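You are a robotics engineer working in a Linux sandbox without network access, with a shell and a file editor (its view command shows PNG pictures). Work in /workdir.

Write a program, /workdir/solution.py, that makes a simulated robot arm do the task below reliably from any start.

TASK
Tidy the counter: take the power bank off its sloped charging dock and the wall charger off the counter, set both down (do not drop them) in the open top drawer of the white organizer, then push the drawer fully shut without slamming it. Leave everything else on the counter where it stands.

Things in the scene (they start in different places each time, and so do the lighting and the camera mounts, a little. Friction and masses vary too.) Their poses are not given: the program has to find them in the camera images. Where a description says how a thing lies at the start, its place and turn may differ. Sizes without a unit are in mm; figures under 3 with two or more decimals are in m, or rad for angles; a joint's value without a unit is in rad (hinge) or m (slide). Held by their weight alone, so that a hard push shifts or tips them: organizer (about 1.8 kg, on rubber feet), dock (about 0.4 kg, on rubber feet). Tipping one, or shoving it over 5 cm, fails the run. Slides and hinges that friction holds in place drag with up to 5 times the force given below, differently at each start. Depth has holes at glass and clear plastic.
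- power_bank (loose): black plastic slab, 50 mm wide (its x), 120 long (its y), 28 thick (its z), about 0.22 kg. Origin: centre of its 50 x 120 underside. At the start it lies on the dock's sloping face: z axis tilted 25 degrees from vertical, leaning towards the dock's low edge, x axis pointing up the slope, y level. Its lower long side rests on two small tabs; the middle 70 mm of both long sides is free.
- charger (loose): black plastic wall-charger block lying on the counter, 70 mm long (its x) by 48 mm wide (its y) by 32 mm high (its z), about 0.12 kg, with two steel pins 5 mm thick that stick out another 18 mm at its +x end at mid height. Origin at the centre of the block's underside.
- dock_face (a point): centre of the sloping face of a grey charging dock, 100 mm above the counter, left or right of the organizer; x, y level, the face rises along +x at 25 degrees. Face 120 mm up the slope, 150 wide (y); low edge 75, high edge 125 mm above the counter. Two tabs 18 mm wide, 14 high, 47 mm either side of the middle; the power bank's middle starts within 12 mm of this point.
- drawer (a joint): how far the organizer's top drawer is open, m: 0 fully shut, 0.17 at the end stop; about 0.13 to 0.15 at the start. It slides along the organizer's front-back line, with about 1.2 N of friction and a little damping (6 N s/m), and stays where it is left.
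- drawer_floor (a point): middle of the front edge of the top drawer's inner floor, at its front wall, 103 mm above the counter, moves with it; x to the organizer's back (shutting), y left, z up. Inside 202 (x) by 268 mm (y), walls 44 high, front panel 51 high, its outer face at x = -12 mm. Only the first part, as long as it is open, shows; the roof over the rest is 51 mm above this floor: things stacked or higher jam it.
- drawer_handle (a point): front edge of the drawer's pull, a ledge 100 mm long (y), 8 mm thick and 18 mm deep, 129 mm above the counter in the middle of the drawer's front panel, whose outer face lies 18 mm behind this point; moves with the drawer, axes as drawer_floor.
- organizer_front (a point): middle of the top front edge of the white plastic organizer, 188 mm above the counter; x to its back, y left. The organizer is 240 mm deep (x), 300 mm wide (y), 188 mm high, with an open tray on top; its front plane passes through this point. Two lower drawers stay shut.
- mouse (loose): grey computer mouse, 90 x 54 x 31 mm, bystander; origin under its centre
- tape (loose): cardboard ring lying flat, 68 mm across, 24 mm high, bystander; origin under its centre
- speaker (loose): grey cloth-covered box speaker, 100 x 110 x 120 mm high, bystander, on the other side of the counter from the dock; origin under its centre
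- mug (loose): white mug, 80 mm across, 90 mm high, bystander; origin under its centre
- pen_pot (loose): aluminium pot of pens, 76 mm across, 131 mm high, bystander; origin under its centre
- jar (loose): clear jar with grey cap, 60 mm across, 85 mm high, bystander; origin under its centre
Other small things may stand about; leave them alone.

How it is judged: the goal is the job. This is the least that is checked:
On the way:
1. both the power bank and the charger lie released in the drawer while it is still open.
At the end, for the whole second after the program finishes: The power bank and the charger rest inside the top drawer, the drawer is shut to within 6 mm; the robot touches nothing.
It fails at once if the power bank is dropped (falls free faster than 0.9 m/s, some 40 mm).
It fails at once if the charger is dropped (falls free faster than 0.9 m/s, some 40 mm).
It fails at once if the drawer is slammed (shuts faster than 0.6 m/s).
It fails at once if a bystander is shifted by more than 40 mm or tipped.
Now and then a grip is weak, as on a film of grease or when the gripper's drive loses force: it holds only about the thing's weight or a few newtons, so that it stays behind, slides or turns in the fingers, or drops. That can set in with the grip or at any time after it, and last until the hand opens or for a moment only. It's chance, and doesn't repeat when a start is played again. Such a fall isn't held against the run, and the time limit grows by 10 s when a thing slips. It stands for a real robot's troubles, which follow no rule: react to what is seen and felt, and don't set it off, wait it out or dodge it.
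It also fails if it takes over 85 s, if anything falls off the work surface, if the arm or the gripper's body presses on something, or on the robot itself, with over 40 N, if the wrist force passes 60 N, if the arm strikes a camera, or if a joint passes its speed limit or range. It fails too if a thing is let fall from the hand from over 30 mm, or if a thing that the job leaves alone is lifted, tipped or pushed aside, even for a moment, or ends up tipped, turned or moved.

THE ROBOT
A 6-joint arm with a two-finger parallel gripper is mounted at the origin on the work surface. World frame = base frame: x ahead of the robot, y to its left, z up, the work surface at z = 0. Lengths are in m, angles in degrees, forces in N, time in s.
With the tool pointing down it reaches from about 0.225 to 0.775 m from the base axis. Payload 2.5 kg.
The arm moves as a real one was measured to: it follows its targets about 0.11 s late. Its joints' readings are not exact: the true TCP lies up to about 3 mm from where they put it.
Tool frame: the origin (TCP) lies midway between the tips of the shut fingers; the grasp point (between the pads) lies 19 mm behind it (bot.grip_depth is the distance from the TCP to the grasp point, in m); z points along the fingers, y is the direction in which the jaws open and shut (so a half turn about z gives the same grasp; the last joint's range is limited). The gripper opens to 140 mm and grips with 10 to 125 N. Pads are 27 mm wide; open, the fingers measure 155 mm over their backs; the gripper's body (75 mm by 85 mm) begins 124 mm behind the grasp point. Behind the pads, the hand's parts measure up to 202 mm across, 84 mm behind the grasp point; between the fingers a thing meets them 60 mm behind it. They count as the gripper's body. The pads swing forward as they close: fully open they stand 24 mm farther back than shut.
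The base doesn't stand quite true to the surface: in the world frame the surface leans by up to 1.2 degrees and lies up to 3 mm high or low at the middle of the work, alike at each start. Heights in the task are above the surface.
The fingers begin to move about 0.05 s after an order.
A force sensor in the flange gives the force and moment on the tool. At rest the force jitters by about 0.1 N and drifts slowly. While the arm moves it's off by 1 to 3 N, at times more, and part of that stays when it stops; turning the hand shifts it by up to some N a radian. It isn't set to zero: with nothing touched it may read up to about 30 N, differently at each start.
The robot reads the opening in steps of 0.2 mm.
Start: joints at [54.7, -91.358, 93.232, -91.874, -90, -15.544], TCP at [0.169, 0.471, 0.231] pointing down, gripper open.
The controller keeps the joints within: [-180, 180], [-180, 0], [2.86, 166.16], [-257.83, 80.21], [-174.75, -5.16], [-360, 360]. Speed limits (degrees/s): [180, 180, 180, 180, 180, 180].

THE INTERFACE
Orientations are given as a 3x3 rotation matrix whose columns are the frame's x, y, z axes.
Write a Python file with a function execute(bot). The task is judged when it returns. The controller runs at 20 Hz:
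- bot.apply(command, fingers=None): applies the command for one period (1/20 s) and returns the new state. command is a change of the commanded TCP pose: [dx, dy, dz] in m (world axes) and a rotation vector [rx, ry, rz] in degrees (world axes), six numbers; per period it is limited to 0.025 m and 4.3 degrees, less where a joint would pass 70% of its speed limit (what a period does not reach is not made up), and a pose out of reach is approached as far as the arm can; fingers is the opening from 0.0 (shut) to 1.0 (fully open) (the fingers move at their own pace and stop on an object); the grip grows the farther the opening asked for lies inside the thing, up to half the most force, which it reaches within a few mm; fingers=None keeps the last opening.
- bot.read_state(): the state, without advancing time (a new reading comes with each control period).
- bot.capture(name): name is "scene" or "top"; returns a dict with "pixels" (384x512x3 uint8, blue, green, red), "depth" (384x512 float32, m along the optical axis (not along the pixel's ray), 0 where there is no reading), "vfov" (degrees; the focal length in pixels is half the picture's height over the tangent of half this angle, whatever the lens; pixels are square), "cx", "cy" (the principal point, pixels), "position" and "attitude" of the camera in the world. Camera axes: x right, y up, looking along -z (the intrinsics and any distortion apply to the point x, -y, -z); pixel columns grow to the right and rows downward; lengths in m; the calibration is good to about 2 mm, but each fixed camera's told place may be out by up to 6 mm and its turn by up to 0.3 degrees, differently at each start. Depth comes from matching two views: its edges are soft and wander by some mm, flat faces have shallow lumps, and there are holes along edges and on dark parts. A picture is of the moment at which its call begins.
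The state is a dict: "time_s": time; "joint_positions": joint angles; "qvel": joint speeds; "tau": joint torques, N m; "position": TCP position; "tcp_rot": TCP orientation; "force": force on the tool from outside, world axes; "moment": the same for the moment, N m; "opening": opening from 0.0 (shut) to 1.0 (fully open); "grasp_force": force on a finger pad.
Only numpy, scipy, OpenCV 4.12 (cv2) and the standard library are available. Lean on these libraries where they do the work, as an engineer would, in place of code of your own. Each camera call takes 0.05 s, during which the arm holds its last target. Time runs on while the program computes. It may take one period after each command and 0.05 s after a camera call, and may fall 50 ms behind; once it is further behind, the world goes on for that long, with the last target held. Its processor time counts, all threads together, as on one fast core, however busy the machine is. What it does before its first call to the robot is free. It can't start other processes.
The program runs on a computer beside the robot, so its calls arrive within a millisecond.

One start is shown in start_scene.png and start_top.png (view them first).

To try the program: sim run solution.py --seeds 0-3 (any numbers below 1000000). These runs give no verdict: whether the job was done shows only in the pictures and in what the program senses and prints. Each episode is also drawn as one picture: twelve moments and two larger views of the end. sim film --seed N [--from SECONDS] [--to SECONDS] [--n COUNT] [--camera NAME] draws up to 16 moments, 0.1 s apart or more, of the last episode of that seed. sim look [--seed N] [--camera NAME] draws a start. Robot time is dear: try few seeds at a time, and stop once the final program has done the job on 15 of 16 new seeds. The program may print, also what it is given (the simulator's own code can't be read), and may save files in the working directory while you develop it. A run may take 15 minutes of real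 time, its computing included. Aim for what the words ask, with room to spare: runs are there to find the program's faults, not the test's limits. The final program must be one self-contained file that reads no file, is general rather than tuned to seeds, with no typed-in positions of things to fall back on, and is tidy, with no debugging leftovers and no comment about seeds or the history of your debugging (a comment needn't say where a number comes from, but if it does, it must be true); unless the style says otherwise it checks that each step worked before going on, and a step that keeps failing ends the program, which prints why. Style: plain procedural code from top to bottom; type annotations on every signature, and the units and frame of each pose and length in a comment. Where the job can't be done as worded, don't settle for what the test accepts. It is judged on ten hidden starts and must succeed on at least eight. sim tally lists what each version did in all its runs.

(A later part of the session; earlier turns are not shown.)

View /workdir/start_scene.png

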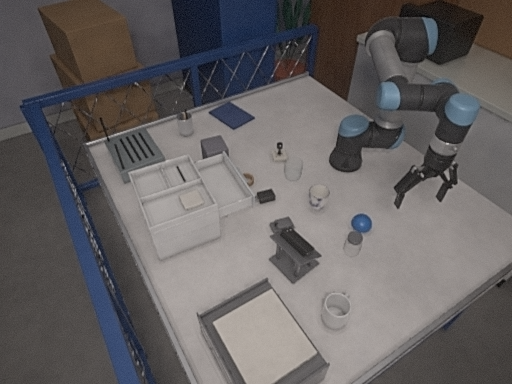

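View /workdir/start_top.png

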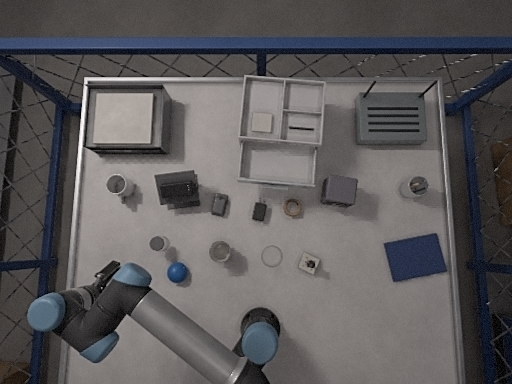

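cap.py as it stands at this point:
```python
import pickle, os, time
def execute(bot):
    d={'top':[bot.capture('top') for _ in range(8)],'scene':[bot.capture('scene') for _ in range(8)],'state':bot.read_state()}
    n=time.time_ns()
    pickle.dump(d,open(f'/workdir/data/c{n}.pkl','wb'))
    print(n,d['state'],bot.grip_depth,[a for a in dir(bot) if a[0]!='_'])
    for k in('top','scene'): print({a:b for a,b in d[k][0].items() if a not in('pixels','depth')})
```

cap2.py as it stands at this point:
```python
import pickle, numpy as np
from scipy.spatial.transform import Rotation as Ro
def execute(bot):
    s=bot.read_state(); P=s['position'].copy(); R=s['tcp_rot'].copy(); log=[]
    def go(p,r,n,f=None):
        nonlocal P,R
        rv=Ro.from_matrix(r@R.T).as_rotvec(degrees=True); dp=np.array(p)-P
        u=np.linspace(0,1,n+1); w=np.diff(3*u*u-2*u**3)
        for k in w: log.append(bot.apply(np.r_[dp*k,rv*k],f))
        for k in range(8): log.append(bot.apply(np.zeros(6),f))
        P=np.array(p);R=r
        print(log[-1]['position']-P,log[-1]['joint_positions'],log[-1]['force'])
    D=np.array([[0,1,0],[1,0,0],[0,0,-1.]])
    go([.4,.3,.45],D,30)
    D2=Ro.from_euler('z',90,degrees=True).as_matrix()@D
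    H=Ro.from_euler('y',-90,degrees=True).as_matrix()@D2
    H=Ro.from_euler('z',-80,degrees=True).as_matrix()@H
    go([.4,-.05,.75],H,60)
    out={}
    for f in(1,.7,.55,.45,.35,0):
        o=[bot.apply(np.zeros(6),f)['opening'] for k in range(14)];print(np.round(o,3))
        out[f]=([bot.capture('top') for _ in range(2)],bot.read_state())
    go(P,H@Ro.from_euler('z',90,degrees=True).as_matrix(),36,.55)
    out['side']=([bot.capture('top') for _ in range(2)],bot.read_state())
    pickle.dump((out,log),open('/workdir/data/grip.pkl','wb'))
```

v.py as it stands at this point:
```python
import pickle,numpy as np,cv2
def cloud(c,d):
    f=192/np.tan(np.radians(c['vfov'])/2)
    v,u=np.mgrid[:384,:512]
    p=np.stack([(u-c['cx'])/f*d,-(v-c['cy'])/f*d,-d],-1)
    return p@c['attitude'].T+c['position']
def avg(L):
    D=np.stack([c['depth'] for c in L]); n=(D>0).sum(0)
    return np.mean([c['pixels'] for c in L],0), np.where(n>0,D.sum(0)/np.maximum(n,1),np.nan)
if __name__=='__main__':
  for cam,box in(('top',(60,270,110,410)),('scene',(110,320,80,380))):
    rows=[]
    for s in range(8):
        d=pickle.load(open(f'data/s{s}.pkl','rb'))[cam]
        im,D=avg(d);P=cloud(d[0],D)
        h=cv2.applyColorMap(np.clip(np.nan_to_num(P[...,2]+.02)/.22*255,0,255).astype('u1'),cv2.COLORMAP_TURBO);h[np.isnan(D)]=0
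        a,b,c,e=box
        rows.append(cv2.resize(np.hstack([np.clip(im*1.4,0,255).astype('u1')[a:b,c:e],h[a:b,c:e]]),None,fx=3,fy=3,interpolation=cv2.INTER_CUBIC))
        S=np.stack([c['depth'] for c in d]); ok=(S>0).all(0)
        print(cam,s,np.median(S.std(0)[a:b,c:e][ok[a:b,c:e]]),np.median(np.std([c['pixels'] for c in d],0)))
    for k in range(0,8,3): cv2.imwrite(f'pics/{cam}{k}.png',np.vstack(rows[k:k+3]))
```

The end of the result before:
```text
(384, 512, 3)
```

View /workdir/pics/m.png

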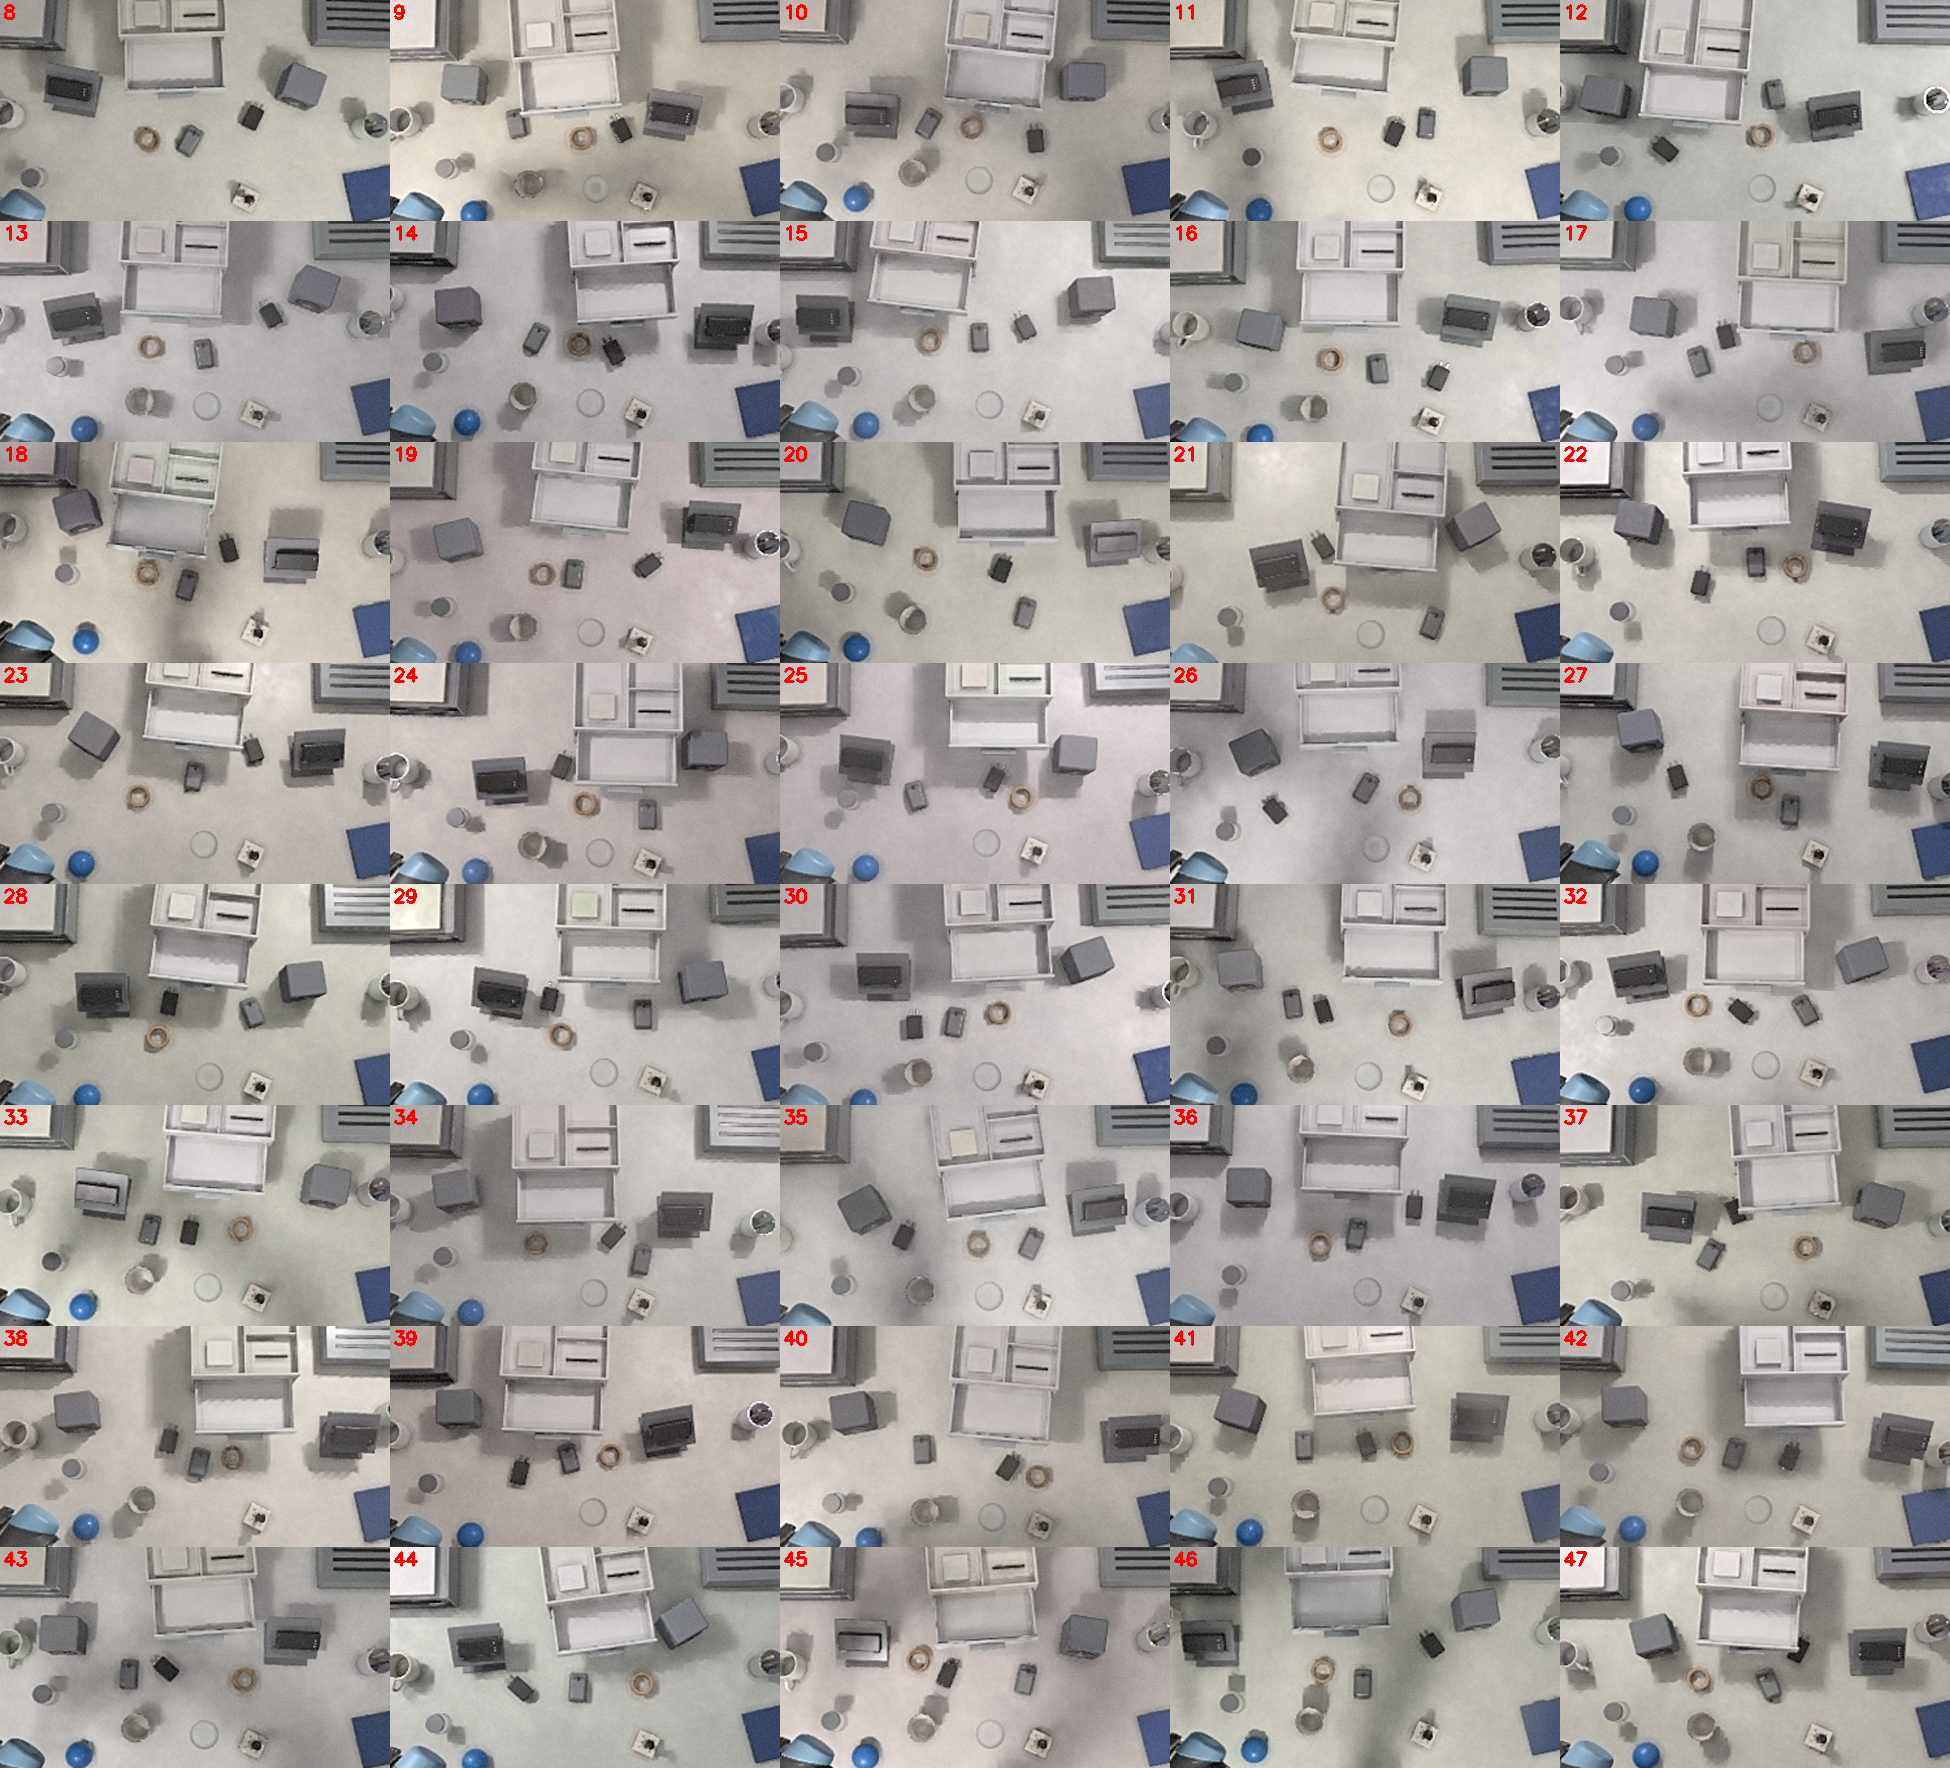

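```bash
cd /workdir; sed -i "s/'z',-80/'z',-10/; s/\[.4,-.05,.75\]/[.52,.05,.8]/" cap2.py; sim run cap2.py --seeds 0
cat > cap.py <<'E'
import pickle, time
def execute(bot):
    d={'top':[bot.capture('top') for _ in range(6)],'scene':[bot.capture('scene') for _ in range(4)]}
    n=time.time_ns()
    pickle.dump(d,open(f'/workdir/data/c{n}.pkl','wb'))
    print('FILE',n)
E
sim run cap.py --seeds 9,17,18,20,21,23,24,26,29,31,33,35,36,37,41,45,46,47 | awk '/^seed/{s=$2;sub(":","",s)} /FILE/{system("mv data/c"$2".pkl data/s"s".pkl")} END{print}'; ls data
cat > g.py <<'E'
import pickle,numpy as np,cv2
out,log=pickle.load(open('data/grip.pkl','rb'))
T=[]
for k,(L,s) in out.items():
    c=L[0];im=np.mean([c['pixels'] for c in L],0).astype('f4')
    b,a=np.mgrid[-260:20:.5,-110:110:.5]/1e3
    R=s['tcp_rot'];P=s['position']+a[...,None]*R[:,0 if k=='side' else 1]+b[...,None]*R[:,2]
    q=(P-c['position'])@c['attitude'];f=192/np.tan(np.radians(c['vfov'])/2)
    t=cv2.remap(im,(c['cx']+f*q[...,0]/-q[...,2]).astype('f4'),(c['cy']+f*q[...,1]/q[...,2]).astype('f4'),cv2.INTER_CUBIC)
    t=np.clip(t*1.6,0,255).astype('u1');t[::40,::3]=(0,0,255);t[::3,20::40]=(0,0,255);cv2.putText(t,str(k),(3,18),0,.6,(0,255,0),2);T.append(t)
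T.append(T[0]*0)
cv2.imwrite('pics/g.png',np.vstack([np.hstack(T[:4]),np.hstack(T[4:])]))
E
python3 g.py
```

View /workdir/pics/g.png

```text
seed 0: ran (13.7 s)
  peaks (forces smoothed over 0.04 s; joint_speed as a share of its limit): {'wrist_N': 1.13, 'joint_speed': 0.54}
  printed:
    [ 7.42563440e-06  8.01377345e-06 -4.38987810e-06] [ 21.32434322 -83.24916335  51.06291543 -57.81396254 -89.99883536
     -68.67242949] [  1.88207613  10.27759039 -16.37844907]
    [-1.97445849e-09 -1.36618544e-05  5.64119678e-06] [  -8.0395146  -117.17559868   93.2578193  -156.08126644  -91.96316387
     -179.99835827] [  3.40005024  -2.13528599 -25.27216592]
    [1. 1. 1. 1. 1. 1. 1. 1. 1. 1. 1. 1. 1. 1.]
    [1.    0.93  0.841 0.752 0.702 0.7   0.7   0.7   0.7   0.7   0.7   0.7
     0.7   0.7  ]
    [0.7   0.63  0.556 0.55  0.55  0.55  0.55  0.55  0.55  0.55  0.55  0.55
     0.55  0.55 ]
    [0.55  0.479 0.451 0.451 0.451 0.451 0.451 0.451 0.451 0.451 0.451 0.451
     0.451 0.451]
    [0.451 0.379 0.351 0.35  0.35  0.35  0.35  0.35  0.35  0.35  0.35  0.35
     0.35  0.35 ]
    [ 0.35   0.279  0.191  0.101  0.015  0.     0.     0.     0.    -0.
     -0.     0.    -0.     0.   ]
    [ 8.08611815e-06 -2.12547230e-06  1.16501187e-06] [  -8.0408897  -117.17559868   93.2591944  -156.08332908  -91.95903857
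      -90.00089801] [  5.82351918   9.40755542 -17.09242225]
seed 0 drawn, picture: /workdir/pics/film_10_0.png
1 run
18 run
grip.pkl
s0.pkl
s1.pkl
s17.pkl
s18.pkl
s2.pkl
s20.pkl
s21.pkl
s23.pkl
s24.pkl
s26.pkl
s29.pkl
s3.pkl
s31.pkl
s33.pkl
s35.pkl
s36.pkl
s37.pkl
s4.pkl
s41.pkl
s45.pkl
s46.pkl
s47.pkl
s5.pkl
s6.pkl
s7.pkl
s9.pkl
```

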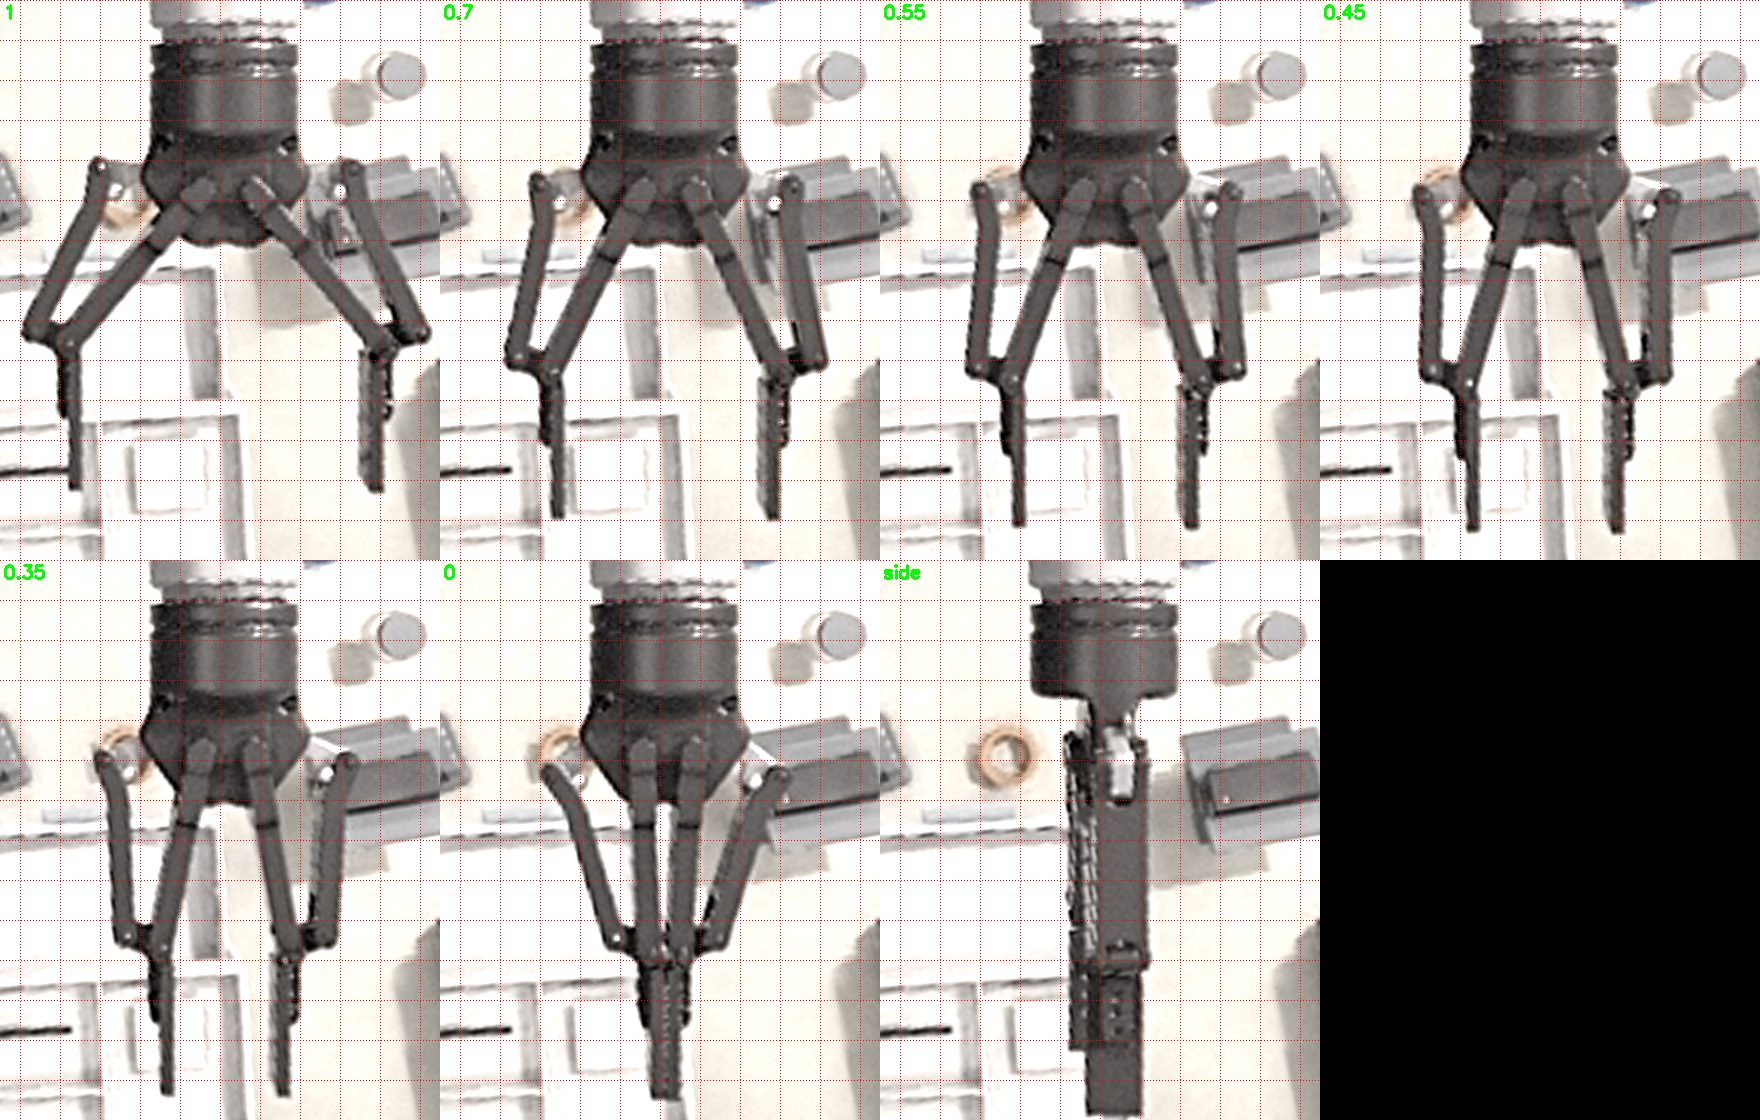

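```bash
cd /workdir; cat > e.py <<'E'
from v import *
import glob
from scipy import ndimage as ni
S=sorted(int(f[6:-4]) for f in glob.glob('data/s*.pkl'));T=[];U=[]
for s in S:
    d=pickle.load(open(f'data/s{s}.pkl','rb'))['top'];c=d[0]
    im,D=avg(d);P=cloud(c,D)
    q=P[(abs(P[...,0]-.45)<.4)&(abs(P[...,1])<.55)&(abs(P[...,2])<.03)]
    k=np.zeros(3)
    for t in(.03,.012,.006,.005):
        A=np.c_[q[:,0]-.5,q[:,1],np.ones(len(q))];m=abs(A@k-q[:,2])<t;k=np.linalg.lstsq(A[m],q[m,2],rcond=None)[0]
    h=P[...,2]-(k[0]*(P[...,0]-.5)+k[1]*P[...,1]+k[2])
    L,n=ni.label((h>.15)&(h<.21)&(abs(P[...,0]-.7)<.3));m=L==np.argmax(np.bincount(L.ravel())[1:])+1
    r=cv2.minAreaRect(P[m][:,:2].astype('f4')*1000)
    print(s,np.degrees(k[:2]).round(2),(k[2]*1e3).round(1),np.round(r[0]),np.round(r[1]),round(r[2],1),np.median(h[m]).round(4))
    L,n=ni.label(ni.binary_opening((h>.07)&(h<.15),iterations=3))
    for i in range(1,n+1):
        m=L==i;p=P[m].mean(0)
        if .35<p[0]<.65 and .15<abs(p[1])<.5 and 1000<m.sum()<1700 and np.percentile(h[m],97)>.124:
            v,u=map(int,ni.center_of_mass(m));sl=np.s_[v-25:v+25,u-30:u+30]
            hh=cv2.applyColorMap(np.clip(np.nan_to_num(h[sl]-.06)/.085*255,0,255).astype('u1'),cv2.COLORMAP_TURBO)
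            t=cv2.resize(np.hstack([np.clip(im[sl]*2,0,255).astype('u1'),hh]),None,fx=4,fy=4,interpolation=cv2.INTER_NEAREST);cv2.putText(t,str(s),(3,18),0,.6,(0,0,255),2);T.append(t)
while len(T)%4:T.append(T[0]*0)
cv2.imwrite('pics/m.png',np.vstack([np.hstack(T[i:i+4]) for i in range(0,len(T),4)]))
E
python3 e.py
```

View /workdir/pics/m.png

```text
0 [ 0.57 -0.37] 2.4 [757. -32.] [308. 258.] 83.6 0.1615
1 [ 0.55 -0.18] -5.4 [823.   1.] [262. 309.] 5.9 0.1621
2 [ 0.71 -0.41] -0.1 [760. -99.] [310. 262.] 84.4 0.1632
3 [ 0.56 -0.64] 6.3 [ 813. -116.] [258. 302.] 0.3 0.1612
4 [ 0.46 -0.41] -1.7 [815.  61.] [306. 257.] 83.6 0.1615
5 [ 0.57 -0.44] 2.3 [807. 144.] [310. 259.] 87.3 0.1611
6 [ 0.59 -0.74] 1.7 [ 816. -135.] [309. 256.] 89.1 0.1619
7 [ 0.77 -0.5 ] 2.5 [800.  66.] [310. 260.] 86.6 0.1616
9 [ 0.61 -0.5 ] -4.4 [773.  46.] [258. 305.] 3.7 0.1624
17 [ 0.44 -0.29] -0.9 [737. -88.] [307. 255.] 88.1 0.1624
18 [ 0.61 -0.28] -1.3 [740.  90.] [307. 254.] 84.7 0.1617
20 [ 0.42 -0.74] 4.6 [ 777. -121.] [310. 258.] 88.7 0.1618
21 [ 0.75 -0.2 ] 13.5 [ 726. -101.] [307. 256.] 84.1 0.1612
23 [ 0.59 -0.49] -0.6 [828. -31.] [309. 263.] 84.2 0.1622
24 [ 0.46 -0.38] -3.0 [727. -99.] [310. 258.] 89.5 0.1618
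26 [ 0.48 -0.32] 5.5 [823.  57.] [254. 307.] 2.5 0.1609
29 [ 0.38 -0.45] 9.7 [780. -70.] [303. 260.] 86.3 0.1612
31 [ 0.76 -0.3 ] -0.7 [ 819. -106.] [305. 261.] 89.7 0.1632
33 [ 0.49 -0.54] 0.9 [808. -66.] [309. 260.] 86.8 0.1627
35 [ 0.6  -0.35] 10.8 [752. -39.] [258. 306.] 6.5 0.1613
36 [ 0.45 -0.51] -1.2 [819.   1.] [308. 255.] 88.5 0.1623
37 [ 0.48 -0.35] -1.3 [785. -77.] [259. 307.] 2.7 0.163
41 [ 0.49 -0.25] 15.4 [806.  14.] [253. 306.] 4.2 0.1605
45 [ 0.69 -0.66] 9.2 [795. -16.] [259. 307.] 4.8 0.1619
46 [ 0.74 -0.5 ] -9.4 [824.  68.] [259. 307.] 2.0 0.1634
47 [ 0.68 -0.29] 7.2 [786.  -2.] [303. 256.] 84.5 0.1619
```

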